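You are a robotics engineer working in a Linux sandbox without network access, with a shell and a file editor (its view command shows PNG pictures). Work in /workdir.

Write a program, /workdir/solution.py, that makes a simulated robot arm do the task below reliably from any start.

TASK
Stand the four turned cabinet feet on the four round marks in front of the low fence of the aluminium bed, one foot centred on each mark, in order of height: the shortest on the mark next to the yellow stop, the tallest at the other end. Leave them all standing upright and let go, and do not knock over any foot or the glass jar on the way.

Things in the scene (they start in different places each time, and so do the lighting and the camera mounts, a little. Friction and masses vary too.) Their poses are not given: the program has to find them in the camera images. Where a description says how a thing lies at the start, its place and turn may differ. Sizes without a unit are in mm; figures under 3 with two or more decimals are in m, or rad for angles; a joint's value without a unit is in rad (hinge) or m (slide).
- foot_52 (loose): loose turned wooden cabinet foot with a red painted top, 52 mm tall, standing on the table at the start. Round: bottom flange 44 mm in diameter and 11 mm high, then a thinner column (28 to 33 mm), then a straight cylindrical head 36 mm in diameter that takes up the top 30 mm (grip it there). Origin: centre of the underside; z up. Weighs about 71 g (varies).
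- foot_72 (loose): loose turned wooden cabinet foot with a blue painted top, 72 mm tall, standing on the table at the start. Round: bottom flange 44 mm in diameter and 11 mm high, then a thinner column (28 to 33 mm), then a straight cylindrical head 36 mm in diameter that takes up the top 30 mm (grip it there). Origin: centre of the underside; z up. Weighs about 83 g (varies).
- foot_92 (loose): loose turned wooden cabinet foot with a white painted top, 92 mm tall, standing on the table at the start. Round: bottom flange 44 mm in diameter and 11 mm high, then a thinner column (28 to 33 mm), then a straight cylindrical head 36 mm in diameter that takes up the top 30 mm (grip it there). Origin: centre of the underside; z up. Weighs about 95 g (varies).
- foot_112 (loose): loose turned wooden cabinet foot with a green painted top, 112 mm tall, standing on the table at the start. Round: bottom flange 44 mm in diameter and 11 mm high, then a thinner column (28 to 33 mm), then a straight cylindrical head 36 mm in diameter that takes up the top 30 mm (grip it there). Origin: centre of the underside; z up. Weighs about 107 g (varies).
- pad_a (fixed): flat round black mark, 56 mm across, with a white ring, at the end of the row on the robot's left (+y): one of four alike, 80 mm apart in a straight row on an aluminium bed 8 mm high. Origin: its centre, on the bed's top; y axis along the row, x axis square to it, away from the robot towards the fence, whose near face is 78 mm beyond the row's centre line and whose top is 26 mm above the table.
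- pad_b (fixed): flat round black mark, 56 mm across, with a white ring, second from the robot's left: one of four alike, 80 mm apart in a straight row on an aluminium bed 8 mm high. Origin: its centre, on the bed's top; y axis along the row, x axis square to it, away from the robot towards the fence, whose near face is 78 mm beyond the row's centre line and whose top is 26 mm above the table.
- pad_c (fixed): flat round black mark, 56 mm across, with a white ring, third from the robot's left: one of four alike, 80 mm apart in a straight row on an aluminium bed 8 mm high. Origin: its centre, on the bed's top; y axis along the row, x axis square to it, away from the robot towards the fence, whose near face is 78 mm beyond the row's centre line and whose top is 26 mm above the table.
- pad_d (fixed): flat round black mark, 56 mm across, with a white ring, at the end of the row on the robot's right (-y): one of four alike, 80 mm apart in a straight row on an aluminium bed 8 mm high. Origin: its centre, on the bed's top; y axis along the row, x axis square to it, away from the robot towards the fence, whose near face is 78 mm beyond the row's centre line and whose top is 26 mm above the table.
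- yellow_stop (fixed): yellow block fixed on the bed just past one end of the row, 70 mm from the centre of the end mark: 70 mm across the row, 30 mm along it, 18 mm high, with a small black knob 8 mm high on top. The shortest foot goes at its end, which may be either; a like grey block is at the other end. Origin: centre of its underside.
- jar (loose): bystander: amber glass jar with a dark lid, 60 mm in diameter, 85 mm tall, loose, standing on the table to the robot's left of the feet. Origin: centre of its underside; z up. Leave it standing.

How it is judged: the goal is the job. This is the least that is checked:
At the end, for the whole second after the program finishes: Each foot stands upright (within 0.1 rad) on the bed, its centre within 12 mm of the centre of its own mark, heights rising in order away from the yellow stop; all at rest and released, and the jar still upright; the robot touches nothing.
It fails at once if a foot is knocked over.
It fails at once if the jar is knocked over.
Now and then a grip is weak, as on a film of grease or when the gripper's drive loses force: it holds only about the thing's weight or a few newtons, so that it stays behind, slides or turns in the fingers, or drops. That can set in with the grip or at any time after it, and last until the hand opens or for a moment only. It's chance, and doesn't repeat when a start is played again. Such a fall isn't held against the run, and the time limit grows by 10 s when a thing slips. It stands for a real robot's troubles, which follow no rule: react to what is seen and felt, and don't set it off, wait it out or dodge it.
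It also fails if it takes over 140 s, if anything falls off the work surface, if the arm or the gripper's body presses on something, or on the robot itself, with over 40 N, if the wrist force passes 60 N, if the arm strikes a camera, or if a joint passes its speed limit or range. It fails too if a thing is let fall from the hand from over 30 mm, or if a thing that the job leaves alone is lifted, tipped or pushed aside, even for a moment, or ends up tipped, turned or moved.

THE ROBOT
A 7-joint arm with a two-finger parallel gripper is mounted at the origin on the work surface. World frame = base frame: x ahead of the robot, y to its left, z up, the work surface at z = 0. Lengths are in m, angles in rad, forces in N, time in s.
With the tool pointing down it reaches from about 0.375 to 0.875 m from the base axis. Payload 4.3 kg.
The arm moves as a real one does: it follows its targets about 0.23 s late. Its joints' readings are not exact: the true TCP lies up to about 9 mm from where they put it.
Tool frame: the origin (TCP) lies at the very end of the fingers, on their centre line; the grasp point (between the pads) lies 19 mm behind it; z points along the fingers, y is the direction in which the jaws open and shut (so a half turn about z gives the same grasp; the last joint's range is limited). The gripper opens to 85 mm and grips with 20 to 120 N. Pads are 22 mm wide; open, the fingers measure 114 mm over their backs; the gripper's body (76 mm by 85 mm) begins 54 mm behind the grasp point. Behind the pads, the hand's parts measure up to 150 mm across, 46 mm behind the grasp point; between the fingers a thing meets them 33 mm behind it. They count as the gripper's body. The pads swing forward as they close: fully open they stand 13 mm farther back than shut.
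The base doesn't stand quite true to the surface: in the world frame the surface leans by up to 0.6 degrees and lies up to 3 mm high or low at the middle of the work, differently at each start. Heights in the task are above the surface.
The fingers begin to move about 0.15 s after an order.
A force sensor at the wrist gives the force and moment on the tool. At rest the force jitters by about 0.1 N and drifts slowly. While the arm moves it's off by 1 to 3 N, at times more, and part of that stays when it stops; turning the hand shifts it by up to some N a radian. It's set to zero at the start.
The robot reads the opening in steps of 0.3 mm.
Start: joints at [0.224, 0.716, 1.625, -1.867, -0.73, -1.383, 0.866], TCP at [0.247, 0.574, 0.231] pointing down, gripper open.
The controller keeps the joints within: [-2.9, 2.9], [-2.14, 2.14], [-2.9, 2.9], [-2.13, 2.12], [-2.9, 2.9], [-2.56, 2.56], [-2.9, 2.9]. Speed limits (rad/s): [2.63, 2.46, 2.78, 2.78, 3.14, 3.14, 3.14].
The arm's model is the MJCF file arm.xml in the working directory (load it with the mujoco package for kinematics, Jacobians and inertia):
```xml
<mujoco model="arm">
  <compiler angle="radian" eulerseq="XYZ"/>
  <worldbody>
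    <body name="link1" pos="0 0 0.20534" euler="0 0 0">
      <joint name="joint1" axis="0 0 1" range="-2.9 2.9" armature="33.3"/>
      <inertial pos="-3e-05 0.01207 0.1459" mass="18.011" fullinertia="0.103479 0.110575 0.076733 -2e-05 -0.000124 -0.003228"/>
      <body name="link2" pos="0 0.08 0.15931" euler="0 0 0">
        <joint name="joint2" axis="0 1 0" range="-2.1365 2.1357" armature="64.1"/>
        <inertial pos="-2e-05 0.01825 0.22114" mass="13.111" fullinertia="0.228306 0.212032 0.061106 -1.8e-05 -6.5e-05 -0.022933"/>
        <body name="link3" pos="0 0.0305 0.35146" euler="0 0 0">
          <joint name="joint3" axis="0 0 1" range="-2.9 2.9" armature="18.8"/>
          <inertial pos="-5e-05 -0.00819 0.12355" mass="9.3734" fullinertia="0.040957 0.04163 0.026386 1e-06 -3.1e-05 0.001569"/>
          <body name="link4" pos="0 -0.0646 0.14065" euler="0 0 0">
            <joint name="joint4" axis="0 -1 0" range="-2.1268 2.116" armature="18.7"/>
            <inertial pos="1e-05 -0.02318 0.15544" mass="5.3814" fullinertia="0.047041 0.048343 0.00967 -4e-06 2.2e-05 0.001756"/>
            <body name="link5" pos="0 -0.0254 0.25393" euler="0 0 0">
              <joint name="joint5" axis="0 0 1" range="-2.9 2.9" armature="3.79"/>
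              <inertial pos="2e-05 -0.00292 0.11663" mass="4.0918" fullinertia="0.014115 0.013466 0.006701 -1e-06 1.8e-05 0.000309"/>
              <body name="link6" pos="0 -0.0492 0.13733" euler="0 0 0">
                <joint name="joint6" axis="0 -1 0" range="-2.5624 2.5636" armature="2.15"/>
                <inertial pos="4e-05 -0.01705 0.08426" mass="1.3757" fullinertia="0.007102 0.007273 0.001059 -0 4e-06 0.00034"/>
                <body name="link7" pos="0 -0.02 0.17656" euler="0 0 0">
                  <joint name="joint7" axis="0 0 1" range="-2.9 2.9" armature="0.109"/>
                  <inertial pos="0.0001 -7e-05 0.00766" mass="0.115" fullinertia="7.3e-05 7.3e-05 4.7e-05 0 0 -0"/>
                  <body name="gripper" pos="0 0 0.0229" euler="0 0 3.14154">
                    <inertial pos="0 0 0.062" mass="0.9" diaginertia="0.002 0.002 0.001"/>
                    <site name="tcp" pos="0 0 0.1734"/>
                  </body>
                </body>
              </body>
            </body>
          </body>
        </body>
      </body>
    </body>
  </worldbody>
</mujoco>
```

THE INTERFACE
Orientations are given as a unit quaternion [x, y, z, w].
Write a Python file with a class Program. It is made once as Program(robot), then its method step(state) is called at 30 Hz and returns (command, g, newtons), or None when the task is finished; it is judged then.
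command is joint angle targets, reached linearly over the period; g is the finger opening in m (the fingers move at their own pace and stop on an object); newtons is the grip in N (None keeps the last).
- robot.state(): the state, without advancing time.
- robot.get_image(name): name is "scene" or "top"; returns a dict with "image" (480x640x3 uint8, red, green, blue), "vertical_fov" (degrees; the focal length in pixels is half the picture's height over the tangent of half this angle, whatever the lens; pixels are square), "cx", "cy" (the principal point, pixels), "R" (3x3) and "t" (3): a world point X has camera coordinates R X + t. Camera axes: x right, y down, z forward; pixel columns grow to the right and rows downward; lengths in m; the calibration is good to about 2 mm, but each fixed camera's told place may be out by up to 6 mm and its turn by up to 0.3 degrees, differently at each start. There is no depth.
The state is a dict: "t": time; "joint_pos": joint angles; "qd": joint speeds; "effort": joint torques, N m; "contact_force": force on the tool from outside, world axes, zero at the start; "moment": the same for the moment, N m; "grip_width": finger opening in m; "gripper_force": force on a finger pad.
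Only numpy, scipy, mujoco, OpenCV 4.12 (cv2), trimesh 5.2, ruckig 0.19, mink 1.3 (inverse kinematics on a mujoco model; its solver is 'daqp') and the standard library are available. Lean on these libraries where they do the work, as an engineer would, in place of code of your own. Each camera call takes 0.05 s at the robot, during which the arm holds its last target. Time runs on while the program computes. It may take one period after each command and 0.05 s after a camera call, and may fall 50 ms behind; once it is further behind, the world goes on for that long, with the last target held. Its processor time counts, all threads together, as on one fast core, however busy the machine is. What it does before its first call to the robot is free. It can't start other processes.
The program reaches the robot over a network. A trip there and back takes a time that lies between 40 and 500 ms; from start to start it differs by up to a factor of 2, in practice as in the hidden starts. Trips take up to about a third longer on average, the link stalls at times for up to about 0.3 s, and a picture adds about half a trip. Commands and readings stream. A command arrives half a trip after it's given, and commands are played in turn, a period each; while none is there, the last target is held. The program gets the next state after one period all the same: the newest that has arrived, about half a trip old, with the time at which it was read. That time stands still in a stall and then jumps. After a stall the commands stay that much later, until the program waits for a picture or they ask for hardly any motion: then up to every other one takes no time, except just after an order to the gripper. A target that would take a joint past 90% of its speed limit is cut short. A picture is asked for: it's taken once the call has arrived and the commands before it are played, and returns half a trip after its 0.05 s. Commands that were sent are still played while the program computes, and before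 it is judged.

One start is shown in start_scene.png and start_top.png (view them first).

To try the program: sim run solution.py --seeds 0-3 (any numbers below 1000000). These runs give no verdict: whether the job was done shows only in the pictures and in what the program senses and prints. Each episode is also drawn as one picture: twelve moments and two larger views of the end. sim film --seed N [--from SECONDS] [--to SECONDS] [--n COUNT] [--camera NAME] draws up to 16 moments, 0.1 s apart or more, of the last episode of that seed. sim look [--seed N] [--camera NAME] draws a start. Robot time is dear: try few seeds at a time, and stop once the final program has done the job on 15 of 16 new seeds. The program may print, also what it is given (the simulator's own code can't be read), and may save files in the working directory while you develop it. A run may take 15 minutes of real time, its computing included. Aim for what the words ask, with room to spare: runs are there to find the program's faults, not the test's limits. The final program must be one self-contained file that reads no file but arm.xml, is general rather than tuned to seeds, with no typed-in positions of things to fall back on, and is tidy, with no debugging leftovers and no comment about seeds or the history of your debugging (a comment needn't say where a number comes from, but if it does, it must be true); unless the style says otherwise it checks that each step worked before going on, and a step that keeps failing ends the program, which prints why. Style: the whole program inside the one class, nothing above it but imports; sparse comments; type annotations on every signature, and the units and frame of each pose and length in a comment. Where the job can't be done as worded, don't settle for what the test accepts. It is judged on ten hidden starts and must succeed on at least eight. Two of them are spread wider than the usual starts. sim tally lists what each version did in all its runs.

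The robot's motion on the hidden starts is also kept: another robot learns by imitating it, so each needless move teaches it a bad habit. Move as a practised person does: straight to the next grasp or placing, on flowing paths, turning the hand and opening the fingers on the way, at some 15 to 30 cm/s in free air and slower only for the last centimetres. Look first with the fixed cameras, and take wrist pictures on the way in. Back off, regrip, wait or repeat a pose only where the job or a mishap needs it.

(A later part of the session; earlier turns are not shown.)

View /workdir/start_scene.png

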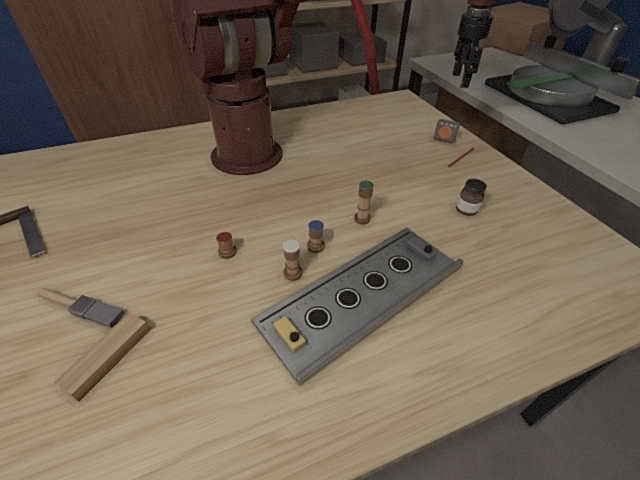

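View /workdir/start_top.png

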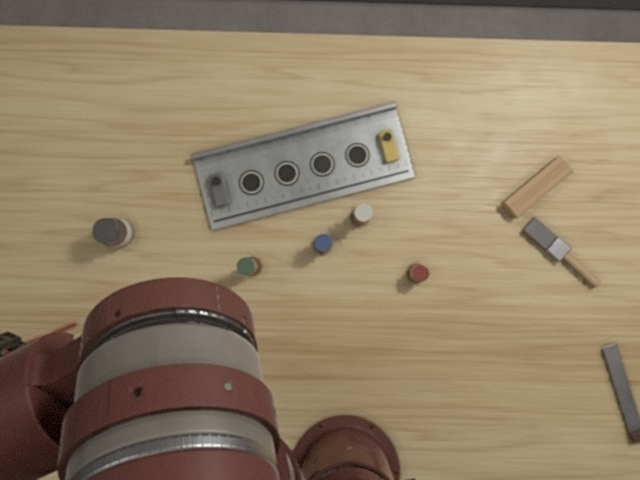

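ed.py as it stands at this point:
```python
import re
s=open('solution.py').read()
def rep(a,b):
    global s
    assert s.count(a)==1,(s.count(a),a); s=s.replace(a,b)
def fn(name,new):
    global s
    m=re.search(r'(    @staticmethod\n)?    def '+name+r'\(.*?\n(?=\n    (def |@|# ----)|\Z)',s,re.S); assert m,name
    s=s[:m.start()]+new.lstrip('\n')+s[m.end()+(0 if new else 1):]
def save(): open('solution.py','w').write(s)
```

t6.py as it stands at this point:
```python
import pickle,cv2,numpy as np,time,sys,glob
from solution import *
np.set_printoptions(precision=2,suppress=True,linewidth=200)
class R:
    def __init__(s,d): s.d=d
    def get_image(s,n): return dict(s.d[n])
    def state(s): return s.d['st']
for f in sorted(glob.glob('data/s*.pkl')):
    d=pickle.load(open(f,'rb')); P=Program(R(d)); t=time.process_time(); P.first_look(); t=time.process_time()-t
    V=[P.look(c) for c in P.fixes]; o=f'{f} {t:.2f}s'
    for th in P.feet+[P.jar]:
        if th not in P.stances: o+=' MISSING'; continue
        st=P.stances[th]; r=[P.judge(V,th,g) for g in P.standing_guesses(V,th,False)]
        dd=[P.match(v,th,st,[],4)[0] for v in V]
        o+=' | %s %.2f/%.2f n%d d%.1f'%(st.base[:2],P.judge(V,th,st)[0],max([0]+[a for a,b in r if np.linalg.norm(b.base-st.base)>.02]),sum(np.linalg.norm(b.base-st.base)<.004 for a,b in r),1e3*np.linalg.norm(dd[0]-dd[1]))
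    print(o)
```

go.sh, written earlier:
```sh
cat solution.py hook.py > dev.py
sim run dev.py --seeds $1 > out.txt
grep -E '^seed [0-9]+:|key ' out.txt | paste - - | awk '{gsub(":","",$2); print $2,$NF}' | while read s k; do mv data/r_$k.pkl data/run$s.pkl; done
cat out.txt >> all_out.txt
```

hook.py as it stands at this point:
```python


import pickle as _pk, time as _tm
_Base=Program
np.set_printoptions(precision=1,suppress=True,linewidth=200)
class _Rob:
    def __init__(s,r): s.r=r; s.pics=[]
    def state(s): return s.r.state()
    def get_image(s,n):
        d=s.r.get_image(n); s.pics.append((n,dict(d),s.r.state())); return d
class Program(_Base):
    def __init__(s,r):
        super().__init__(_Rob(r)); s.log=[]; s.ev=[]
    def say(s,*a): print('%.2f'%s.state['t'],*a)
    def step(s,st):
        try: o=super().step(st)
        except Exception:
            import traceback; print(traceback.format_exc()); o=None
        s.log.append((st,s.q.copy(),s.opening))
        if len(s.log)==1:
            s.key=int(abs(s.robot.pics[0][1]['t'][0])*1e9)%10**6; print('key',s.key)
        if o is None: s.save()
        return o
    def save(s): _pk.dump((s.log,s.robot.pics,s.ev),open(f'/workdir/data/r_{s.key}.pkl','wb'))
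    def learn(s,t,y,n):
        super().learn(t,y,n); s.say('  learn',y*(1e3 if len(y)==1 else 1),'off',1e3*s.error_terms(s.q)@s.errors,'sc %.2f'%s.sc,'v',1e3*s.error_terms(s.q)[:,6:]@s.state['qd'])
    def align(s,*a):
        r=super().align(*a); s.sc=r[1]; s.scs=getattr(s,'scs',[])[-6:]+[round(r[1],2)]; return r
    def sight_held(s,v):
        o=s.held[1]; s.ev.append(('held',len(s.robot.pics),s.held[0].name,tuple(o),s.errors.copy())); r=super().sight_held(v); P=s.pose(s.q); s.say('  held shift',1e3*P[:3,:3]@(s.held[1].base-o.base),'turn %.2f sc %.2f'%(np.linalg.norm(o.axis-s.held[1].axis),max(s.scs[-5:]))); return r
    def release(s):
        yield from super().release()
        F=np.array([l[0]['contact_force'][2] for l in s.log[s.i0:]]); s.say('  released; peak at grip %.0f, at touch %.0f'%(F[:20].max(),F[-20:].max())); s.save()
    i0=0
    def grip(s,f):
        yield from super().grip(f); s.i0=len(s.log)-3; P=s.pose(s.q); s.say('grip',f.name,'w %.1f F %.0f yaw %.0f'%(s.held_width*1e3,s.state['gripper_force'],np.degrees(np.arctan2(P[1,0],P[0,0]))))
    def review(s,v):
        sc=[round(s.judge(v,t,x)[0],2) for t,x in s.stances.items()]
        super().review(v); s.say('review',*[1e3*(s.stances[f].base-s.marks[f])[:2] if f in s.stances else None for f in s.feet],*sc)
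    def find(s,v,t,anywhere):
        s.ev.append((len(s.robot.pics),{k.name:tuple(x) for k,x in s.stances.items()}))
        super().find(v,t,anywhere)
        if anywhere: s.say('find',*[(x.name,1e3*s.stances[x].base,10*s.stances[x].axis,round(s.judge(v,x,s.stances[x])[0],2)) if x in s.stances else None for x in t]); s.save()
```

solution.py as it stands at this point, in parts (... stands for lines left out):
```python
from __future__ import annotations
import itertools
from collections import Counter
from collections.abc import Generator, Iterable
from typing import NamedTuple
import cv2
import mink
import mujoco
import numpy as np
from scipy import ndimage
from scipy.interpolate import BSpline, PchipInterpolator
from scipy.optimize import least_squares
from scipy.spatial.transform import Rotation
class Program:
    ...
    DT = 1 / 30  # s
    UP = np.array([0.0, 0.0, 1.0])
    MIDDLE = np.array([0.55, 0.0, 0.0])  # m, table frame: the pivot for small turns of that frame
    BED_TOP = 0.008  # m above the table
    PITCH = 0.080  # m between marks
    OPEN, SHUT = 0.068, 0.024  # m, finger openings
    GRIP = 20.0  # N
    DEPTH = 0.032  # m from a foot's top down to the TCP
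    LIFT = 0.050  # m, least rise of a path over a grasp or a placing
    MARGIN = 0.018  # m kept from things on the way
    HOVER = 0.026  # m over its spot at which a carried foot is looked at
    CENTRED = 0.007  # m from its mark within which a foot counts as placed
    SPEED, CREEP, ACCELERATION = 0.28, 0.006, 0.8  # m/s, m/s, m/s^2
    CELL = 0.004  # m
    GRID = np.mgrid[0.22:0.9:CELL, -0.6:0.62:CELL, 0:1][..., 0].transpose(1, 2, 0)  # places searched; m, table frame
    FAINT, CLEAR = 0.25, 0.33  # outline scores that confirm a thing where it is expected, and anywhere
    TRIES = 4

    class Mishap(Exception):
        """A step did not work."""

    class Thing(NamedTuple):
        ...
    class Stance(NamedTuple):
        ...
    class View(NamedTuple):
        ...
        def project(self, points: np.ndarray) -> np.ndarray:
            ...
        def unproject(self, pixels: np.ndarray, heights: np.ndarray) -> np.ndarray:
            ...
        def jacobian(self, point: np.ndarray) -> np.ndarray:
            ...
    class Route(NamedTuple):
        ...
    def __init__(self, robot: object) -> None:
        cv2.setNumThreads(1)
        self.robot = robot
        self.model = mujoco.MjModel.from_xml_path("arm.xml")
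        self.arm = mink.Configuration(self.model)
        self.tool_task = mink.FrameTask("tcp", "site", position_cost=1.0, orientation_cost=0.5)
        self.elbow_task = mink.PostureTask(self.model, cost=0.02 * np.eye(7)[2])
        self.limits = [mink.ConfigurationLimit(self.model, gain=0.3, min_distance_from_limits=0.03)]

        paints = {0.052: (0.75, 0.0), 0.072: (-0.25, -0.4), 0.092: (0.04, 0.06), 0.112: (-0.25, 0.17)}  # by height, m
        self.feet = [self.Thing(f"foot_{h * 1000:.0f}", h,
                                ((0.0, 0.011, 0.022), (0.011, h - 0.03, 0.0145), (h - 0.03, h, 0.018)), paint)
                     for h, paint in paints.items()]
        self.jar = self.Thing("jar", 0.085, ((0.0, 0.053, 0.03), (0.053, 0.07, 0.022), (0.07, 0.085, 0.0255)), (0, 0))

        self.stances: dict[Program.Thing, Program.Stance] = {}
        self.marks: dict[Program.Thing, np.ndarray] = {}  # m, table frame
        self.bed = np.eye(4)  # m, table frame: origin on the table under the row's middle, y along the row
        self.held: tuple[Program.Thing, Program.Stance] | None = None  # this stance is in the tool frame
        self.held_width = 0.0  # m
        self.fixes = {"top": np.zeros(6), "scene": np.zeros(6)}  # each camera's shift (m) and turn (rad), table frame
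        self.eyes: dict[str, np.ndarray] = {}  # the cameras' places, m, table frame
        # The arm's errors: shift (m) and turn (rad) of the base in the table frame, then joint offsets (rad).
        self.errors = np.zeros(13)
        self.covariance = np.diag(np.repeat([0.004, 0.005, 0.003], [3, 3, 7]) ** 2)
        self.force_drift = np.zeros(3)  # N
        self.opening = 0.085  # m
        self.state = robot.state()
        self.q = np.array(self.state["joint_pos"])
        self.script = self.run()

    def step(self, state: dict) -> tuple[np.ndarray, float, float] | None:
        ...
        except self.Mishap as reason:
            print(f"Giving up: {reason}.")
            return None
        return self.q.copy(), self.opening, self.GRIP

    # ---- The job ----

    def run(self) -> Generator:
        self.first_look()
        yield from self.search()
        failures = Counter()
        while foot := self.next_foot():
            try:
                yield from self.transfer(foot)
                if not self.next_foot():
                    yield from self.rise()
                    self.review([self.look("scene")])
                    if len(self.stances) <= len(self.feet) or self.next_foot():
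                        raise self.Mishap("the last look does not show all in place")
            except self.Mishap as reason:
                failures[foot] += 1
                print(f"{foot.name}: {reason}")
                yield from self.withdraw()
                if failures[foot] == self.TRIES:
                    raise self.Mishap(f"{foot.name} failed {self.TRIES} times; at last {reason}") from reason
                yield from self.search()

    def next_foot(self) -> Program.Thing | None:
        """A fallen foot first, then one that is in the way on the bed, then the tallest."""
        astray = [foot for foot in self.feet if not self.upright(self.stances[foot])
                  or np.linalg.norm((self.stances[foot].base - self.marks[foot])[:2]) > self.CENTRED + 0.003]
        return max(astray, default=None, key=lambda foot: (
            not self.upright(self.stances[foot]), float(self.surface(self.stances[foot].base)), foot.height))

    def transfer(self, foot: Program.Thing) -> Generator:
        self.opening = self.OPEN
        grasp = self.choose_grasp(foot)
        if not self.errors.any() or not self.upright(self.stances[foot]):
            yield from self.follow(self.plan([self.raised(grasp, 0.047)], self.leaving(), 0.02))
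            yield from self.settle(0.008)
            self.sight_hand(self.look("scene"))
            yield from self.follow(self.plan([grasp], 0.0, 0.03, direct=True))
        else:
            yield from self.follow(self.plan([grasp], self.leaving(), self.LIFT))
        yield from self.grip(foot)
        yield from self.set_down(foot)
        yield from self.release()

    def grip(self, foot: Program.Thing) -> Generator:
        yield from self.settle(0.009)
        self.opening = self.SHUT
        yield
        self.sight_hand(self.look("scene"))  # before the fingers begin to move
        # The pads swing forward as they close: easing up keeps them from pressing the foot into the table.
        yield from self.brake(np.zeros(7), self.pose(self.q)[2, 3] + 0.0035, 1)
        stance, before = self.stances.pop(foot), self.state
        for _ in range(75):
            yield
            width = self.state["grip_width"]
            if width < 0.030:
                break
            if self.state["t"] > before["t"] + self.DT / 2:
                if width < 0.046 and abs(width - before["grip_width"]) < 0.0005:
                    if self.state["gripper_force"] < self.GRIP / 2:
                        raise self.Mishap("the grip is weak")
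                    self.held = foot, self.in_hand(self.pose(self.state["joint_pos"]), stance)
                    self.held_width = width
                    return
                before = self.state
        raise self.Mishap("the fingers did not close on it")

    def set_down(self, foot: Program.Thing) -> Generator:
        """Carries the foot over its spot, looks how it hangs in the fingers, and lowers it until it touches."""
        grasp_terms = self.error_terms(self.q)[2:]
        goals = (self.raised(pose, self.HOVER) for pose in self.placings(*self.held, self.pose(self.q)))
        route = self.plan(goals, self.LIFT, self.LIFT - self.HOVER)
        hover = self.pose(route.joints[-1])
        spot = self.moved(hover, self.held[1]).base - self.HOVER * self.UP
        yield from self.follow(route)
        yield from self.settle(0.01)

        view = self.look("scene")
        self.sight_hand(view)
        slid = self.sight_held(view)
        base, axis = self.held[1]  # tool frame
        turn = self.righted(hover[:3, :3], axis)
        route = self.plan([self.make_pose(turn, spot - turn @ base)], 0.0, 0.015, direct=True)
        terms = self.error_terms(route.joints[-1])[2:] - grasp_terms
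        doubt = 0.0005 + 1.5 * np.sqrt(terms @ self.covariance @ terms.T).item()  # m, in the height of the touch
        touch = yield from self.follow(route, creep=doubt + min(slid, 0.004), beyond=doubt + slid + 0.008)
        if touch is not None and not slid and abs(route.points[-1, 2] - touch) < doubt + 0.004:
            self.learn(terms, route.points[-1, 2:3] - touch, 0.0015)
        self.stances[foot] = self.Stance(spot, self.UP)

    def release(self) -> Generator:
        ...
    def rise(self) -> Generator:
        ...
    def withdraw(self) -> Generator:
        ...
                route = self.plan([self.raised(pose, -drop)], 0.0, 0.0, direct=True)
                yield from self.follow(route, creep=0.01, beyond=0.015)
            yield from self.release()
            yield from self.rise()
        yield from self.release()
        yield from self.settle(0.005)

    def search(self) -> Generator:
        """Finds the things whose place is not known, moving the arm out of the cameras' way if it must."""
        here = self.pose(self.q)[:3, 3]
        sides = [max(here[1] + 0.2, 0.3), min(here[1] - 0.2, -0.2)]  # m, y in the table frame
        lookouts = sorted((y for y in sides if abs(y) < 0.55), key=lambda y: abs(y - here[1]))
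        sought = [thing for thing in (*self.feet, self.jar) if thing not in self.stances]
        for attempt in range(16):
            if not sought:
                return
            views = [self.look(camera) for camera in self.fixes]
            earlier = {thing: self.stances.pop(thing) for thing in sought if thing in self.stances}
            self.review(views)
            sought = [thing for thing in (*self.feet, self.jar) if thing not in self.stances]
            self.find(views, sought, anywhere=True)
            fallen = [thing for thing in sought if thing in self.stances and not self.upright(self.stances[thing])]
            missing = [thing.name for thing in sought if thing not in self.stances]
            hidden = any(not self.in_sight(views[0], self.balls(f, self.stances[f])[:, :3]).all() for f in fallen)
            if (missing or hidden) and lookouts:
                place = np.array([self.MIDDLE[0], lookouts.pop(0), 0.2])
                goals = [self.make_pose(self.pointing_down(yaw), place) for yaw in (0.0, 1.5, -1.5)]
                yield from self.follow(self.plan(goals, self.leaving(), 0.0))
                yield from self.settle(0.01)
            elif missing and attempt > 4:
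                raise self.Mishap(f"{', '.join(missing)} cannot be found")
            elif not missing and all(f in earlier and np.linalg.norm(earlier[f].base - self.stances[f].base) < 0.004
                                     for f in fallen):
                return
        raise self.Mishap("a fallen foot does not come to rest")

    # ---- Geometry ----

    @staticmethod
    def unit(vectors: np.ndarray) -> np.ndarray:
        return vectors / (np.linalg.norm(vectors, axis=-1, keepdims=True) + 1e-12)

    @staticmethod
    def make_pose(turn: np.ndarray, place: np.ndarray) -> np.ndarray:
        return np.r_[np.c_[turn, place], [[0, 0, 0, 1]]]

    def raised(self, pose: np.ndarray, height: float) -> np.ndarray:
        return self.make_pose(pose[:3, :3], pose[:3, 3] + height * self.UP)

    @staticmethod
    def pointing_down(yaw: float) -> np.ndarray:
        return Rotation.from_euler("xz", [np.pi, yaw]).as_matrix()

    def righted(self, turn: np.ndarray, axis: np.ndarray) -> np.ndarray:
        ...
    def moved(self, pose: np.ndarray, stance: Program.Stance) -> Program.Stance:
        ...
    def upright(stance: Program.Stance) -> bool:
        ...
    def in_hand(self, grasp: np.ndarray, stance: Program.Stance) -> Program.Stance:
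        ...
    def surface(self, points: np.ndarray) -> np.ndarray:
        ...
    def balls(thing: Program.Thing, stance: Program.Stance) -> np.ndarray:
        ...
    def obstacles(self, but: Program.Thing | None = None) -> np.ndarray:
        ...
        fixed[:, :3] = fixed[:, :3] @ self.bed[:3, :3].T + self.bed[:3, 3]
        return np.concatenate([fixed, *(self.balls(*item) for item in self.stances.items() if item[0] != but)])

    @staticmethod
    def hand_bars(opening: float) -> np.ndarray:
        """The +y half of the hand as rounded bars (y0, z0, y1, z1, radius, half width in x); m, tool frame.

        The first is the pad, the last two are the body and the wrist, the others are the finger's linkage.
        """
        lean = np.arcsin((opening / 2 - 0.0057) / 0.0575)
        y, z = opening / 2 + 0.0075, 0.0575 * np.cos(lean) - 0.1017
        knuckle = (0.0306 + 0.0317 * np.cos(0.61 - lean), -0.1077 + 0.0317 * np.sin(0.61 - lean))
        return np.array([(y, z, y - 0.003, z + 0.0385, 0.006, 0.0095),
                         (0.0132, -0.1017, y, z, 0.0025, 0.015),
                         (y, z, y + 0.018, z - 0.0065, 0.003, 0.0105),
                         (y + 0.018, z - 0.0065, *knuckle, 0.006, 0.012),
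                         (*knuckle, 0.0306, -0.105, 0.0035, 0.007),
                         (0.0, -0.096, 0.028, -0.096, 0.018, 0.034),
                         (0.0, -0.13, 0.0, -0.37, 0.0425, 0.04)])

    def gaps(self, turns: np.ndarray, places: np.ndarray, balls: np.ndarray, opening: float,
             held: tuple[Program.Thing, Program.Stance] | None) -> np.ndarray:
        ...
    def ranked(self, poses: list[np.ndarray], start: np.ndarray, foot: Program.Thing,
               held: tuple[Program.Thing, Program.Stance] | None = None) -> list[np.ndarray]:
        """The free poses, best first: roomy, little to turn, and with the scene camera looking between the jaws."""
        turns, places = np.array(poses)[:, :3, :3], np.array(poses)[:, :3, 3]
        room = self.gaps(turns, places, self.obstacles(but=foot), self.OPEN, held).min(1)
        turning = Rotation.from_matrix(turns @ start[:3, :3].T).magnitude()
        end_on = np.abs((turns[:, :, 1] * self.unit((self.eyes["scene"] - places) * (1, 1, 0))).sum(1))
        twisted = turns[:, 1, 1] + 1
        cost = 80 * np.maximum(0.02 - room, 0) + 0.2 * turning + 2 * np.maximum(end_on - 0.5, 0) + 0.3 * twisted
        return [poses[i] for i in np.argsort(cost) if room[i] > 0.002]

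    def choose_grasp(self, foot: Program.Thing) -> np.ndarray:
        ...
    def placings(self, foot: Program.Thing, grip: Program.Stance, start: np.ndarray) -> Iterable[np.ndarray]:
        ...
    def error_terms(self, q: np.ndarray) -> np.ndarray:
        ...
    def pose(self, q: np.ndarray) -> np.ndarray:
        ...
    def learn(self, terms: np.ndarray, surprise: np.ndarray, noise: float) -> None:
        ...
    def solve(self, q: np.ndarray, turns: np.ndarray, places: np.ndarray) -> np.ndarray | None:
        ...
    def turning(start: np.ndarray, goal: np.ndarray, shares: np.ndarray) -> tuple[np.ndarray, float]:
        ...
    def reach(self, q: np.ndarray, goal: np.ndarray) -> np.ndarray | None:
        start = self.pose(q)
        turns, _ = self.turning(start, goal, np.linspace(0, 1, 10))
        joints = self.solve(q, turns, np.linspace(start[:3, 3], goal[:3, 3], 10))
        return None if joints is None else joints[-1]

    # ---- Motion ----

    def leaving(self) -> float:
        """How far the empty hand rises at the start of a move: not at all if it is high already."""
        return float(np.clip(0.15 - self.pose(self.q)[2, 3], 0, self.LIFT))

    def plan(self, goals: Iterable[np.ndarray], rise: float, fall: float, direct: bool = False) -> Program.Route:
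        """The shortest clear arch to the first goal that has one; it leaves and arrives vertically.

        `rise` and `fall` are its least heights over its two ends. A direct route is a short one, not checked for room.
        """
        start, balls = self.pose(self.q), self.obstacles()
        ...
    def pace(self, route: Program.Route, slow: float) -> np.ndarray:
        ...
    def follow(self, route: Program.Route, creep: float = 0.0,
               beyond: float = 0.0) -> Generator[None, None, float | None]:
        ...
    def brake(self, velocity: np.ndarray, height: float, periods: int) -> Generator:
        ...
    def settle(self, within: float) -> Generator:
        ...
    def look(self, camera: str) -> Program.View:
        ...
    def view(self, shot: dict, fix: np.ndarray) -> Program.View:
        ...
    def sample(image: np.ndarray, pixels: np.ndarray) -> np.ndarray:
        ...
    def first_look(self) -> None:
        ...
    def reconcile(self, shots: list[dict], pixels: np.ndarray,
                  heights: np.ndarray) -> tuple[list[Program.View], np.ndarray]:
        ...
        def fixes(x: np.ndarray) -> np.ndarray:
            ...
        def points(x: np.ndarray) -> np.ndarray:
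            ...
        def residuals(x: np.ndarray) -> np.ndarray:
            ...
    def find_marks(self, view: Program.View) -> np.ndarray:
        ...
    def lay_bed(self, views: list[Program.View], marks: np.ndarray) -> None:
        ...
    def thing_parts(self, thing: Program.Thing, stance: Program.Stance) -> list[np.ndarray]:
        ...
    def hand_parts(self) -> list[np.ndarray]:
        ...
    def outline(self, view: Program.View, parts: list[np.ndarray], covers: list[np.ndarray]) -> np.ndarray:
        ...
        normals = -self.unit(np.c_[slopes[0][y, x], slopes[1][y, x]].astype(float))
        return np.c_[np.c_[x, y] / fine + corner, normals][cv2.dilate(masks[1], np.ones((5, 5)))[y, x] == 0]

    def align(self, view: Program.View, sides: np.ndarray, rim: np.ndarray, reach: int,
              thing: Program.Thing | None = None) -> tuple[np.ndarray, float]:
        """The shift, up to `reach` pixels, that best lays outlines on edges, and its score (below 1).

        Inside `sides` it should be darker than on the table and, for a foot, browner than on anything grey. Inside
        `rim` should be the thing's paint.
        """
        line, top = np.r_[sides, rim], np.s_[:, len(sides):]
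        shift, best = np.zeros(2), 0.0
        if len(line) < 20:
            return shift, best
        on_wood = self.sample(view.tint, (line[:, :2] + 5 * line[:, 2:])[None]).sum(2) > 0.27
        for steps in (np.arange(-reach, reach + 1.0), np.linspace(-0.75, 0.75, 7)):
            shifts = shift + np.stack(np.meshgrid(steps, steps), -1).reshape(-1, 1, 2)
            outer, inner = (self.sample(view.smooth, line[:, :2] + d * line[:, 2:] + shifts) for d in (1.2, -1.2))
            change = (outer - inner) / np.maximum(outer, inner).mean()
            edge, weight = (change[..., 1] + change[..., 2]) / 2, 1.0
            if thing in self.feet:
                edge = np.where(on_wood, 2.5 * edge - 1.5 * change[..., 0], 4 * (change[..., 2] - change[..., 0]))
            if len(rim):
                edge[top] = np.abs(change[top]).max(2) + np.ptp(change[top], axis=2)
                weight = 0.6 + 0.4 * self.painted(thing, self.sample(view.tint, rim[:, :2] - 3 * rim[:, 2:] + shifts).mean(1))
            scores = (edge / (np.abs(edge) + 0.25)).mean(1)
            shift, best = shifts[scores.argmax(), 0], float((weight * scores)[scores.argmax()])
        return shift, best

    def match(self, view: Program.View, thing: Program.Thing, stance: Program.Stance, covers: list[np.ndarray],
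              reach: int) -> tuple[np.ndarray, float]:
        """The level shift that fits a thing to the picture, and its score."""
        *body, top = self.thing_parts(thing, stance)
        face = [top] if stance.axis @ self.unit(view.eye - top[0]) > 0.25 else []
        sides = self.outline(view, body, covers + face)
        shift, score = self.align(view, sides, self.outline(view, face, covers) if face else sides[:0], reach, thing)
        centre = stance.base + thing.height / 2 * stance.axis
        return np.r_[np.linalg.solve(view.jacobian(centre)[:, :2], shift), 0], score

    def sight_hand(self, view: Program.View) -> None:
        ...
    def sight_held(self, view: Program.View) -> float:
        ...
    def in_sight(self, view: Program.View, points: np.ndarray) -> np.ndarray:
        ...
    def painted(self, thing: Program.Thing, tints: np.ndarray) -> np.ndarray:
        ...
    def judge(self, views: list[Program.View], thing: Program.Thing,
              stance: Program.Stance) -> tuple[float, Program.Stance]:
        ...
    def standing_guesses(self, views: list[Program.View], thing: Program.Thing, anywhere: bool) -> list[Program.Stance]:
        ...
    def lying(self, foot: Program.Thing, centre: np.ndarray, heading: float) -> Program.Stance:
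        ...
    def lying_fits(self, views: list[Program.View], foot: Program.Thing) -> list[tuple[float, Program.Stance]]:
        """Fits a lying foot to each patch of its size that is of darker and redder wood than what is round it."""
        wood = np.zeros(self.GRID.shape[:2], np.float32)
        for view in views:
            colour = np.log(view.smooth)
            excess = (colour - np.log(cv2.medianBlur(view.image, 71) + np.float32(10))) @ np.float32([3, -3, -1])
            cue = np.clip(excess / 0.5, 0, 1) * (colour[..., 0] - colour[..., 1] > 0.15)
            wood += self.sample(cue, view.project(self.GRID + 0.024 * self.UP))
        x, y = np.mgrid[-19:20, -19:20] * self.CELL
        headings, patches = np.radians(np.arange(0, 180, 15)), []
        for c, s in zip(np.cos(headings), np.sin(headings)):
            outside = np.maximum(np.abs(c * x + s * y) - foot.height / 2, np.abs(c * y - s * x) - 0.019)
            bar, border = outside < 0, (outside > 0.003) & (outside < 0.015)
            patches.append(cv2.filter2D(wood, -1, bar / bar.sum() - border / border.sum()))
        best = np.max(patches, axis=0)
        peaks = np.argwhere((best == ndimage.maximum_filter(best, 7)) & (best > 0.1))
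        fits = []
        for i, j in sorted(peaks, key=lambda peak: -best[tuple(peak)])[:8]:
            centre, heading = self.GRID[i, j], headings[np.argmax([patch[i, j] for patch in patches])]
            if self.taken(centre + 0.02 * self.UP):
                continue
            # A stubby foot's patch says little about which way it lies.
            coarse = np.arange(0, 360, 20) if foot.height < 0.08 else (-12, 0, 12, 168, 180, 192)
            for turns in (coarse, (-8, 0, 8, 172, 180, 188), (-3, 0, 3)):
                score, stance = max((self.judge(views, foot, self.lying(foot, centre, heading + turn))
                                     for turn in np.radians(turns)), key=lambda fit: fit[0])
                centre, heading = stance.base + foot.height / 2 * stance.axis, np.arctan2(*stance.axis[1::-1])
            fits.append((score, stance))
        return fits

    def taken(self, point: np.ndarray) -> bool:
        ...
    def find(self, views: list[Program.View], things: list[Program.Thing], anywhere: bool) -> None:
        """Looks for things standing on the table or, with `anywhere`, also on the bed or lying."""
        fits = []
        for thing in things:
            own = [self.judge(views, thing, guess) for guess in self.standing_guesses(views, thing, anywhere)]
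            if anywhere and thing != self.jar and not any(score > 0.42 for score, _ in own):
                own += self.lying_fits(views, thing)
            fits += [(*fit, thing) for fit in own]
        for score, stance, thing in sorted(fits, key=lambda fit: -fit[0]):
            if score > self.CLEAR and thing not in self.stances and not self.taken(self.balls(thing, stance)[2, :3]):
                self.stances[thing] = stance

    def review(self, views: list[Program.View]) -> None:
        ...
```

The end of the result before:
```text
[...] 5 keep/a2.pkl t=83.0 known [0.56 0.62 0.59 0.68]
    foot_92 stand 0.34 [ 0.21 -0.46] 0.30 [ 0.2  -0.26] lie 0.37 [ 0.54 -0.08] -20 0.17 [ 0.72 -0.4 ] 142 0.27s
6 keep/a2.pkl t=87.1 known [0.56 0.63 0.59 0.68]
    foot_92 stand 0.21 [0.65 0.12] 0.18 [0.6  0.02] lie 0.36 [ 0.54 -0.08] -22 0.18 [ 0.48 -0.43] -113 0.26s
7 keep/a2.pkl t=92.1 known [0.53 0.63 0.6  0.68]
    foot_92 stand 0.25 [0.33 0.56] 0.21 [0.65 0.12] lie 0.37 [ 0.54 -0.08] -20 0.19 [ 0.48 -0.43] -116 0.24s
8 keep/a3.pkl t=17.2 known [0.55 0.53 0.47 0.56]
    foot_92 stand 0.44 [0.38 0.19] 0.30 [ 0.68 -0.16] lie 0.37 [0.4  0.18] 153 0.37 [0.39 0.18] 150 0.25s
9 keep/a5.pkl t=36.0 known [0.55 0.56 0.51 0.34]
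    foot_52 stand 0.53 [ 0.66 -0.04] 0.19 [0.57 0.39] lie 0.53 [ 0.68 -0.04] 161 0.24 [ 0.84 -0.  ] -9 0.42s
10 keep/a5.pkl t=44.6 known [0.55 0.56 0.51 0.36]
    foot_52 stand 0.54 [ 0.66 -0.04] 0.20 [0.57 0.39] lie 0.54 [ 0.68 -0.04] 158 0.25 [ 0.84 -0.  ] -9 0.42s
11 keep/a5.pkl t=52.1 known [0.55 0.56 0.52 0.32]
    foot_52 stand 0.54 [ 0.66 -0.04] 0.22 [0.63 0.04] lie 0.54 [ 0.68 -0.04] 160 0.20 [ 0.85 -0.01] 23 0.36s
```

```bash
cd /workdir; grep -A9 'key 725298' out.txt; grep -A6 'key 930943' out.txt;  grep -A6 'key 915195' out.txt; python - <<'E'
from ed import *
rep("on_wood = self.sample(view.tint, (line[:, :2] + 5 * line[:, 2:])[None]).sum(2) > 0.27","on_table = self.surface(view.unproject(line[:, :2] + line[:, 2:], self.BED_TOP)) == 0")
rep("np.where(on_wood,","np.where(on_table,")
rep('''than on the table and, for a foot, browner than on anything grey. Inside
        `rim` should''','''than the table and, for a foot, browner than the bed. Inside `rim`
        should''')
save()
E
export OMP_NUM_THREADS=1; python t6.py | sed 's/\[[^]]*\]//g'; python - <<'E'
exec(open('t6.py').read().split('for f in')[0])
P=Program(R(pickle.load(open(f'data/s7.pkl','rb')))); P.first_look(); V=[P.look(c) for c in P.fixes]
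r=sorted([P.judge(V,P.jar,P.Stance(np.array([x,y,0]),P.UP)) for x in np.arange(.38,.5,.015) for y in np.arange(.26,.38,.015)],key=lambda x:-x[0])[0]; print(r)
print([g.base[:2] for g in P.standing_guesses(V,P.jar,True)],[P.in_sight(v,r[1].base[None]+[0,0,.085]) for v in V])
E
```

```text
    key 725298
    4.79   learn [ 1.8 -1.8] off [-1.1  3.9  1.9] sc 0.68 v [ 4.8 -6.8 -7.4]
    5.86   learn [0.  0.8] off [-0.   3.5  1.9] sc 0.65 v [ 9.1 -0.3 -1.1]
    6.18 grip foot_112 w 35.6 F 22 yaw -0
    8.91   learn [2.5 0.5] off [5.4 4.1 5. ] sc 0.72 v [ 4.   8.5 -5.7]
    8.91   held shift [ 0.4 -0.9  0. ] turn 0.00 sc 0.48
    10.01   learn [-4.9] off [4.9 4.6 3.6] sc 0.48 v [13.6  4.9 -4.9]
    10.38   released; peak at grip 1, at touch 34
    13.18   learn [0.  0.2] off [5.7 2.9 5.8] sc 0.70 v [ 6.6 -2.1  0.1]
    13.48 grip foot_92 w 35.2 F 22 yaw -20
    key 930943
    4.61   learn [-0.8 -1.5] off [-1.8 -0.5  2.5] sc 0.60 v [  4.  -6. -11.]
    5.69   learn [0.  0.5] off [-1.1 -0.7  2.4] sc 0.67 v [14.5  8.7 -0.4]
    5.98 grip foot_112 w 35.2 F 22 yaw 20
    8.93   learn [ 3.5 -0.8] off [4.7 1.8 7.6] sc 0.70 v [  1.4   6.5 -11.4]
    8.93   held shift [ -5.   -6.2 -30.9] turn 0.00 sc 0.47
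    12.43   released; peak at grip 2, at touch -1
    key 915195
    5.19   learn [-0.2 -1.8] off [-1.9  0.6  2.8] sc 0.71 v [ 1.3 -8.6 -4.3]
    6.22   learn [ 0.  -0.2] off [-2.2  0.6  2.8] sc 0.71 v [11.6 -5.3 -1.5]
    6.52 grip foot_112 w 35.6 F 21 yaw 30
    8.83   learn [1.8 0. ] off [0.9 2.6 4.3] sc 0.69 v [  3.2   5.  -18.3]
    8.83   held shift [ -0.   -5.6 -32.5] turn 0.00 sc 0.46
    12.13   released; peak at grip 1, at touch -1
data/s0.pkl 0.29s |  0.54/0.33 n2 d0.0 |  0.59/0.16 n2 d1.7 |  0.52/0.14 n2 d3.1 |  0.51/0.18 n2 d0.0 |  0.51/0.24 n1 d5.8
data/s1.pkl 0.28s |  0.47/0.39 n2 d0.6 |  0.59/0.14 n2 d0.8 |  0.52/0.16 n2 d1.8 |  0.50/0.35 n2 d1.3 |  0.53/0.23 n2 d1.0
data/s10.pkl 0.29s |  0.41/0.33 n1 d1.1 |  0.53/0.14 n2 d1.1 |  0.52/0.30 n2 d1.2 |  0.52/0.34 n2 d0.0 |  0.47/0.22 n2 d1.7
data/s11.pkl 0.28s |  0.54/0.23 n2 d0.8 |  0.52/0.24 n1 d6.6 |  0.50/0.16 n2 d3.2 |  0.61/0.17 n2 d0.9 |  0.49/0.28 n1 d2.2
data/s12.pkl 0.29s |  0.57/0.30 n2 d1.3 |  0.62/0.27 n2 d0.5 |  0.48/0.19 n1 d3.0 |  0.48/0.25 n2 d4.6 |  0.41/0.21 n2 d7.2
data/s13.pkl 0.30s |  0.53/0.36 n2 d0.8 |  0.53/0.10 n2 d0.8 |  0.51/0.15 n2 d1.4 |  0.50/0.31 n2 d1.1 |  0.51/0.24 n2 d1.8
data/s14.pkl 0.30s |  0.49/0.06 n2 d0.0 |  0.47/0.13 n1 d1.9 |  0.44/0.16 n2 d5.3 |  0.44/0.19 n2 d0.6 |  0.38/0.23 n2 d2.5
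data/s15.pkl 0.27s |  0.53/0.36 n2 d0.5 |  0.51/0.15 n2 d1.8 |  0.48/0.26 n2 d1.8 |  0.51/0.17 n2 d2.0 |  0.39/0.22 n1 d11.1
data/s2.pkl 0.29s |  0.54/0.21 n2 d0.0 |  0.52/0.32 n1 d5.4 |  0.54/0.32 n2 d3.6 |  0.48/0.37 n2 d1.4 |  0.55/0.26 n1 d4.6
data/s3.pkl 0.30s |  0.54/0.35 n2 d1.7 |  0.52/0.10 n2 d2.4 |  0.44/0.34 n1 d3.1 |  0.48/0.13 n2 d1.6 |  0.46/0.23 n2 d2.6
data/s4.pkl 0.31s |  0.49/0.19 n2 d0.0 |  0.55/0.15 n2 d1.4 |  0.48/0.27 n2 d3.4 |  0.50/0.19 n2 d1.6 |  0.45/0.27 n2 d3.3
data/s5.pkl 0.30s |  0.57/0.38 n2 d0.6 |  0.55/0.15 n2 d0.8 |  0.51/0.16 n2 d1.1 |  0.50/0.36 n2 d0.5 |  0.54/0.21 n1 d2.4
data/s6.pkl 0.29s |  0.50/0.34 n2 d0.0 |  0.52/0.14 n2 d1.6 |  0.51/0.28 n2 d1.4 |  0.48/0.29 n2 d1.3 |  0.43/0.26 n2 d1.7
data/s7.pkl 0.29s |  0.53/0.33 n2 d0.0 |  0.45/0.22 n2 d2.1 |  0.45/0.15 n2 d1.3 |  0.46/0.16 n2 d1.2 MISSING
data/s8.pkl 0.29s |  0.51/0.19 n2 d1.4 |  0.54/0.17 n2 d1.1 |  0.48/0.18 n2 d1.2 |  0.54/0.32 n2 d0.0 |  0.35/0.22 n1 d6.3
data/s9.pkl 0.29s |  0.54/0.27 n2 d0.0 |  0.57/0.21 n2 d1.5 |  0.53/0.15 n2 d1.5 |  0.52/0.17 n2 d2.4 |  0.54/0.26 n1 d3.4
(np.float64(0.275881328268185), Stance(base=array([0.42, 0.32, 0.  ]), axis=array([0., 0., 1.])))
[array([0.63, 0.01]), array([ 0.63, -0.07]), array([ 0.64, -0.14]), array([0.62, 0.08]), array([ 0.45, -0.04]), array([ 0.52, -0.37]), array([0.56, 0.33]), array([ 0.66, -0.21]), array([ 0.72, -0.21]), array([0.44, 0.03]), array([0.54, 0.3 ]), array([ 0.71, -0.15]), array([ 0.7 , -0.03]), array([ 0.71, -0.09]), array([0.7 , 0.04]), array([ 0.72, -0.16]), array([ 0.48, -0.04]), array([ 0.35, -0.53]), array([ 0.56, -0.42]), array([0.43, 0.32]), array([ 0.6 , -0.38]), array([0.53, 0.35]), array([ 0.73, -0.23]), array([ 0.67, -0.24])] [array([False]), array([ True])]
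```

```bash
cd /workdir; python - <<'E'
from ed import *
fn('run','''
    def run(self) -> Generator:
        self.first_look()
        yield from self.search()
        failures = Counter()
        while foot := self.next_foot():
            try:
                yield from self.transfer(foot)
                if not self.next_foot():
                    yield from self.rise()
                    self.review([self.look(camera) for camera in self.fixes], self.things)
                    if len(self.stances) < len(self.things) or self.next_foot():
                        raise self.Mishap("the last look does not show all in place")
            except self.Mishap as reason:
                failures[foot] += 1
                print(f"{foot.name}: {reason}")
                yield from self.withdraw()
                if failures[foot] == self.TRIES:
                    raise self.Mishap(f"{foot.name} failed {self.TRIES} times; at last {reason}") from reason
                yield from self.search()
''')
fn('next_foot','''
    def placed(self, foot: Program.Thing) -> bool:
        stance = self.stances.get(foot)
        return bool(stance and self.upright(stance) and np.hypot(*(stance.base - self.marks[foot])[:2]) < self.CENTRED)

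    def next_foot(self) -> Program.Thing | None:
        """A fallen foot first, then one that stands amiss on the bed, then the tallest."""
        return max((foot for foot in self.feet if not self.placed(foot)), default=None, key=lambda foot: (
            not self.upright(self.stances[foot]), float(self.surface(self.stances[foot].base)), foot.height))
''')
rep("CENTRED = 0.007","CENTRED = 0.008")
fn('transfer','''
    def transfer(self, foot: Program.Thing) -> Generator:
        self.opening = self.OPEN
        stance = self.stances[foot]
        grasp = self.choose_grasp(foot)
        if self.errors.any() and self.upright(stance):
            yield from self.follow(self.plan([grasp], self.leaving(), self.LIFT))
        else:  # the arm's error in this posture is not known yet
            yield from self.follow(self.plan([self.raised(grasp, self.DEPTH + 0.015)], self.leaving(), 0.02))
            yield from self.settle(0.01)
            self.sight_hand(self.look("scene"))
            yield from self.follow(self.plan([grasp], 0.0, 0.03, direct=True))
        self.last_spot, self.clear_height = stance.base, grasp[2, 3] + self.LIFT
        yield from self.grip(foot)
        yield from self.set_down(foot, stance)
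        yield from self.release()
''')
fn('grip','''
    def grip(self, foot: Program.Thing) -> Generator:
        """Closes the fingers. The picture taken before they start to move also checks the foot placed before."""
        yield from self.settle(0.009)
        self.opening = self.SHUT
        yield
        view = self.look("scene")
        self.sight_hand(view)
        previous, self.unchecked = self.unchecked, None
        if previous and self.placed(previous):
            self.review([view], [previous])
            if not self.placed(previous):
                raise self.Mishap(f"{previous.name} does not stand on its mark")
        # The pads swing forward as they close: easing up keeps them from pressing the foot into the table.
        yield from self.brake(np.zeros(7), self.pose(self.q)[2, 3] + 0.0035, 1)
        stance, before = self.stances.pop(foot), self.state
        for _ in range(75):
            yield
            width = self.state["grip_width"]
            if self.state["t"] > before["t"] + self.DT / 2:
                if width < 0.046 and abs(width - before["grip_width"]) < 0.0005:
                    break
                before = self.state
        if not 0.03 < width < 0.046:
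            raise self.Mishap("the fingers did not close on it")
        if self.state["gripper_force"] < self.GRIP / 2:
            raise self.Mishap("the grip is weak")
        if width > 0.041 and not self.upright(stance):
            self.stances[foot] = self.lying(foot, self.centre(foot, stance), np.arctan2(*-stance.axis[1::-1]))
            raise self.Mishap("the fingers closed on its flange")
        self.held, self.held_width = (foot, self.in_hand(self.pose(self.state["joint_pos"]), stance)), width
''')
rep("def set_down(self, foot: Program.Thing)","def set_down(self, foot: Program.Thing, stance: Program.Stance)")
rep('"""Carries the foot over its spot, looks how it hangs in the fingers, and lowers it until it touches."""','"""Carries the foot from its stance to over its spot, looks how it hangs, and lowers it until it touches."""')
rep("grasp_terms = self.error_terms(self.q)[2:]",'grasp_joints = self.state["joint_pos"]')
rep("        slid = self.sight_held","        self.held = foot, self.in_hand(self.pose(grasp_joints), stance)  # anew, with the arm's error better known\n        slid = self.sight_held")
rep("self.error_terms(route.joints[-1])[2:] - grasp_terms","(self.error_terms(route.joints[-1]) - self.error_terms(grasp_joints))[2:]")
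rep("        self.stances[foot] = self.Stance(spot, self.UP)\n","        self.stances[foot] = self.Stance(spot, self.UP)\n        self.unchecked, self.last_spot, self.clear_height = foot, spot, route.points[-1, 2] + self.LIFT\n")
fn('leaving','''
    def leaving(self) -> float:
        """How far the empty hand must rise to be clear of the foot it last handled."""
        return float(np.clip(self.clear_height - self.pose(self.q)[2, 3], 0, self.LIFT))
''')
rep("        self.held_width = 0.0  # m\n","""        self.held_width = 0.0  # m
        self.unchecked: Program.Thing | None = None  # a foot let go and not looked at since
        self.last_spot = np.zeros(3)  # where the foot last handled stood; m, table frame
        self.clear_height = 0.0  # m above the table at which the TCP is clear of that foot
""")
rep("\n        self.stances: dict","        self.things = [*self.feet, self.jar]\n\n        self.stances: dict")
fn('search','''
    def search(self) -> Generator:
        """Finds the things whose place is not known, moving the arm out of the cameras' way if it must."""
        y = self.pose(self.q)[1, 3]
        lookouts = sorted((side for side in (max(y + 0.2, 0.3), min(y - 0.2, -0.2)) if abs(side) < 0.55),
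                          key=lambda side: abs(side - y))  # m, y in the table frame
        unsure = [thing for thing in self.things if thing not in self.stances]
        for _ in range(30):
            if not unsure:
                return
            views = [self.look(camera) for camera in self.fixes]
            earlier = {thing: self.stances.pop(thing) for thing in unsure if thing in self.stances}
            self.review(views, list(self.stances))
            sought = [thing for thing in self.things if thing not in self.stances]
            self.find(views, sought, anywhere=True)
            found = {thing: self.stances[thing] for thing in sought if thing in self.stances}
            unseen = [thing for thing in sought if thing not in found or not self.plain(views, thing, found[thing])]
            rolling = [thing for thing, stance in found.items() if not self.upright(stance) and (
                thing not in earlier
                or np.linalg.norm(self.centre(thing, stance) - self.centre(thing, earlier[thing])) > 0.003)]
            if unseen and lookouts:
                place = np.array([self.MIDDLE[0], lookouts.pop(0), 0.2])
                goals = [self.make_pose(self.pointing_down(yaw), place) for yaw in (0.0, 1.5, -1.5)]
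                yield from self.follow(self.plan(goals, max(0.16 - self.pose(self.q)[2, 3], 0.0), 0.0))
                yield from self.settle(0.01)
                unsure = sought
            else:
                unsure = [thing for thing in sought if thing not in found or thing in rolling]
        raise self.Mishap(f"{', '.join(thing.name for thing in unsure)} cannot be found at rest")

    def plain(self, views: list[Program.View], thing: Program.Thing, stance: Program.Stance) -> bool:
        """Whether a find needs no better look: it stands where it last stood, or both cameras see it."""
        unmoved = self.upright(stance) and np.linalg.norm(stance.base - self.last_spot) < 0.015
        return bool(unmoved) or all(self.in_sight(view, self.balls(thing, stance)[:, :3]).all() for view in views)
''')
fn('review','''
    def review(self, views: list[Program.View], things: list[Program.Thing]) -> None:
        """Brings the places of these things up to date if they are in sight, and forgets those no longer there."""
        for thing in things:
            score, self.stances[thing] = self.judge(views, thing, self.stances[thing])
            if score and score < self.FAINT:
                del self.stances[thing]
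''')
rep('''    @staticmethod
    def upright(''','''    @staticmethod
    def centre(thing: Program.Thing, stance: Program.Stance) -> np.ndarray:
        return stance.base + thing.height / 2 * stance.axis

    @staticmethod
    def upright(''')
rep("        centre = stance.base + thing.height / 2 * stance.axis\n        return np.r_[np.linalg.solve(view.jacobian(centre)","        return np.r_[np.linalg.solve(view.jacobian(self.centre(thing, stance))")
rep("stance.base + foot.height / 2 * stance.axis, np","self.centre(foot, stance), np")
rep("self.balls(thing, stance)[2, :3]","self.centre(thing, stance)")
rep("            if len(rim):\n","            elif thing == self.jar:\n                edge += 2 * (change[..., 0] - change[..., 2])\n            if len(rim):\n")
rep("(0.0, -0.13, 0.0, -0.37, 0.0425, 0.04)])","(0.0, -0.13, 0.0, -0.37, 0.0425, 0.04),\n                         (0.0, -0.37, 0.05, -0.37, 0.07, 0.07)])")
rep("the last two are the body and the wrist","the last three are the palm, the body and the wrist")
rep('"])[:-2]]','"])[:-3]]')
rep('''        end_on = np.abs((turns[:, :, 1] * self.unit((self.eyes["scene"] - places) * (1, 1, 0))).sum(1))
        twisted = turns[:, 1, 1] + 1
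        cost = 80 * np.maximum(0.02 - room, 0) + 0.2 * turning + 2 * np.maximum(end_on - 0.5, 0) + 0.3 * twisted
''','''        sight = self.unit(places[0] - self.eyes["scene"])
        hiding = (np.maximum(np.abs(turns[:, :2, 1] @ self.unit(sight[:2])) - 0.5, 0)
                  + 3 * np.maximum(turns[:, :, 2] @ sight - 0.85, 0))
        twisted = turns[:, 1, 1] + 1  # nought with the last joint near the middle of its range
        cost = 80 * np.maximum(0.02 - room, 0) + 0.2 * turning + 2 * hiding + 0.3 * twisted
''')
rep("0.25, 0.33  #","0.27, 0.34  #")
save()
h=open('hook.py').read()
h=h.replace("def review(s,v):","def review(s,v,ts):").replace("for t,x in s.stances.items()]","for t,x in s.stances.items() if t in ts]").replace("super().review(v);","super().review(v,ts);").replace("None for f in s.feet]","None for f in s.feet if f in ts]")
open('hook.py','w').write(h)
E
export OMP_NUM_THREADS=1; python t6.py | awk -F'|' '{print $1,$6, ($6==""?"MISSING":"")}'; echo "grep -vE 'learn \[ *[-0-9.]+ +[-0-9.]+ *\]|key|drawn' out.txt" > show.sh;  sh go.sh 2-5; sh show.sh
```

```text
data/s0.pkl 0.32s   [0.46 0.47] 0.56/0.25 n1 d6.0 
data/s1.pkl 0.31s   [0.53 0.47] 0.59/0.27 n2 d1.6 
data/s10.pkl 0.31s   [0.57 0.43] 0.52/0.24 n2 d1.7 
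data/s11.pkl 0.29s   [0.38 0.48] 0.53/0.29 n1 d0.5 
data/s12.pkl 0.30s   [0.55 0.35] 0.52/0.25 n2 d3.8 
data/s13.pkl 0.29s   [0.6  0.39] 0.56/0.26 n2 d1.8 
data/s14.pkl 0.31s   [0.56 0.39] 0.45/0.22 n2 d2.2 
data/s15.pkl 0.29s   [0.37 0.38] 0.46/0.25 n1 d10.4 
data/s2.pkl 0.30s   [0.48 0.41] 0.61/0.27 n1 d4.0 
data/s3.pkl 0.30s   [0.57 0.39] 0.52/0.23 n2 d3.1 
data/s4.pkl 0.31s   [0.56 0.34] 0.54/0.31 n2 d2.8 
data/s5.pkl 0.31s   [0.54 0.44] 0.60/0.23 n1 d2.0 
data/s6.pkl 0.30s   [0.5  0.44] 0.48/0.28 n2 d1.9 
data/s7.pkl 0.32s   MISSING
data/s8.pkl 0.30s   [0.37 0.38] 0.39/0.24 n1 d6.3 
data/s9.pkl 0.30s   [0.42 0.45] 0.55/0.28 n1 d4.0 
seed 2: ran (34.83 s, 0.45 s of it while the program computed)
  peaks (forces smoothed over 0.04 s; joint_speed as a share of its limit): {'wrist_N': 47.84, 'joint_speed': 0.54}
  printed:
    6.52 grip foot_112 w 35.9 F 20 yaw 30
    8.83   held shift [ 0.4 -0.6  0. ] turn 0.00 sc 0.55
    10.40   learn [0.3] off [1.6 3.4 4.5] sc 0.24 v [ 1.5  0.1 -2.9]
    10.70   released; peak at grip 0, at touch 23
    12.93 review [2.5 3.9] 0.55
    13.25 grip foot_92 w 35.2 F 23 yaw 10
    15.20   held shift [-0.4 -0.9 -0. ] turn 0.00 sc 0.70
    16.60   learn [0.7] off [5.  4.4 6.3] sc 0.23 v [ 3.5 -1.4 -2.3]
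    16.96   released; peak at grip 2, at touch 30
    20.27 review [ 2.1 -0.2] 0.56
    20.57 grip foot_72 w 35.6 F 20 yaw -10
    23.37   held shift [-0.8 -0.2 -0. ] turn 0.00 sc 0.67
    25.03   learn [1.5] off [6.1 4.9 7.1] sc 0.21 v [ 1.3 -1.5 -4.1]
    25.32   released; peak at grip 10, at touch 29
    27.68 review [ 4.6 -1.4] 0.54
    27.98 grip foot_52 w 35.6 F 20 yaw -40
    30.04   held shift [-0.8  1.6 -0. ] turn 0.00 sc 0.60
    31.68   learn [0.2] off [5.9 5.4 6.8] sc 0.21 v [ 0.3 -1.1 -0.2]
    32.05   released; peak at grip 5, at touch 48
    33.42 review [-0.2 -0.5] [ 3.3 -0.9] [ 0.8 -0.7] [2.  3.7] 0.61 0.62 0.62 0.58 0.6
    Done: all four feet stand on their marks.
seed 3: ran (35.14 s, 0.47 s of it while the program computed)
  peaks (forces smoothed over 0.04 s; joint_speed as a share of its limit): {'wrist_N': 34.05, 'joint_speed': 0.54}
  printed:
    6.03 grip foot_112 w 35.2 F 22 yaw 20
    8.97   held shift [-2.9  2.4 -0. ] turn 0.00 sc 0.53
    10.14   learn [-3.2] off [4.9 2.4 6.1] sc 0.25 v [ 3.5 -1.9 -7. ]
    10.45   released; peak at grip 19, at touch 22
    12.99 review [ 3.6 -1. ] 0.55
    13.34 grip foot_92 w 35.2 F 21 yaw -10
    16.20   held shift [-3.1  2.8 -0. ] turn 0.00 sc 0.61
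    17.57   learn [-1.1] off [5.2 2.1 6.4] sc 0.22 v [ 4.5 -1.5 -1.2]
    17.83   released; peak at grip -0, at touch 30
    20.95 review [ 3.4 -0.7] 0.53
    21.24 grip foot_72 w 35.6 F 20 yaw -20
    24.03   held shift [-1.1  2.1 -0. ] turn 0.00 sc 0.68
    25.43   learn [-0.4] off [5.  2.1 6.6] sc 0.23 v [ 5.3  0.1 -1.6]
    25.70   released; peak at grip 14, at touch 32
    28.10 review [ 3.6 -1.1] 0.51
    28.40 grip foot_52 w 35.2 F 20 yaw -40
    30.85   held shift [-1.2  1.5 -0. ] turn 0.00 sc 0.61
    32.17   learn [-1.2] off [4.7 1.5 6.7] sc 0.21 v [ 0.3 -3.1 -2.1]
    32.45   released; peak at grip 2, at touch 33
    33.72 review [ 2.1 -0.8] [ 2.5 -0.6] [ 2.7 -0.2] [ 2.5 -0.7] 0.52 0.6 0.57 0.52 0.57
    Done: all four feet stand on their marks.
seed 4: ran (37.48 s, 0.47 s of it while the program computed)
  peaks (forces smoothed over 0.04 s; joint_speed as a share of its limit): {'wrist_N': 27.56, 'joint_speed': 0.54}
  printed:
    6.69 grip foot_112 w 35.6 F 23 yaw 30
    9.72   held shift [ 0.3  2.  -0. ] turn 0.00 sc 0.51
    11.72   learn [2.4] off [3.  1.6 4.2] sc 0.17 v [ 2.5  0.7 -3.1]
    12.03   released; peak at grip 3, at touch 21
    14.43 review [3.4 1.6] 0.43
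    14.69 grip foot_92 w 35.2 F 23 yaw -0
    17.07   held shift [-0. -0.  0.] turn 0.00 sc 0.40
    18.51   learn [0.6] off [3.6 1.5 3.8] sc 0.15 v [ 0.4 -1.3 -3.9]
    18.81   released; peak at grip 1, at touch 27
    21.88 review [0.1 1.5] 0.36
    22.20 grip foot_72 w 35.6 F 20 yaw -10
    25.33   held shift [-2.  -0.4 -0. ] turn 0.00 sc 0.41
    26.82   learn [-0.5] off [3.6 1.4 3.6] sc 0.17 v [ 5.4 -0.6 -1. ]
    27.13   released; peak at grip 21, at touch 20
    29.77 review [3.3 0.5] 0.36
    30.02 grip foot_52 w 35.6 F 21 yaw 10
    32.62   held shift [-1.8 -1.5 -0. ] turn 0.00 sc 0.50
    34.20   learn [0.5] off [3.6 0.9 3.4] sc 0.21 v [ 2.1 -0.5 -1.4]
    34.60   released; peak at grip 16, at touch 13
    36.05 review [4.  1.1] [ 3.7 -0. ] [-0.9  1.5] [2.9 1.5] 0.54 0.55 0.47 0.36 0.46
    Done: all four feet stand on their marks.
seed 5: ran (35.88 s, 0.48 s of it while the program computed)
  peaks (forces smoothed over 0.04 s; joint_speed as a share of its limit): {'wrist_N': 32.41, 'joint_speed': 0.5}
  printed:
    6.19 grip foot_112 w 35.2 F 22 yaw -0
    8.91   held shift [-0.2  1.4 -0. ] turn 0.00 sc 0.52
    10.43   learn [-0.9] off [6.3 4.1 4.9] sc 0.19 v [ 3.4  3.8 -2.8]
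    10.81   released; peak at grip 2, at touch 24
    13.57 review [1.8 2.1] 0.45
    13.88 grip foot_92 w 35.6 F 21 yaw -20
    16.38   held shift [-0.8  1.7 -0. ] turn 0.00 sc 0.51
    17.89   learn [0.6] off [6.2 3.6 5.3] sc 0.19 v [ 2.1  1.4 -2.3]
    18.19   released; peak at grip 14, at touch 26
    21.46 review [ 2.1 -0.6] 0.41
    21.73 grip foot_72 w 35.2 F 21 yaw -10
    24.62   held shift [-1.4  1.9 -0. ] turn 0.00 sc 0.58
    25.97   learn [-1.] off [7.  2.8 6.5] sc 0.22 v [ 4.2 -0.9 -1.8]
    26.27   released; peak at grip 15, at touch 31
    28.58 review [ 3.3 -1.1] 0.44
    28.89 grip foot_52 w 35.6 F 20 yaw -40
    31.25   held shift [0.4 0.9 0. ] turn 0.00 sc 0.57
    32.72   learn [0.5] off [6.7 2.4 7. ] sc 0.24 v [ 0.2 -0.8 -4. ]
    33.02   released; peak at grip 16, at touch 33
    34.46 review [ 1.5 -1.2] [ 2.4 -1.2] [0.5 0.4] [0.1 2.3] 0.6 0.57 0.48 0.43 0.56
    Done: all four feet stand on their marks.
4 run
```

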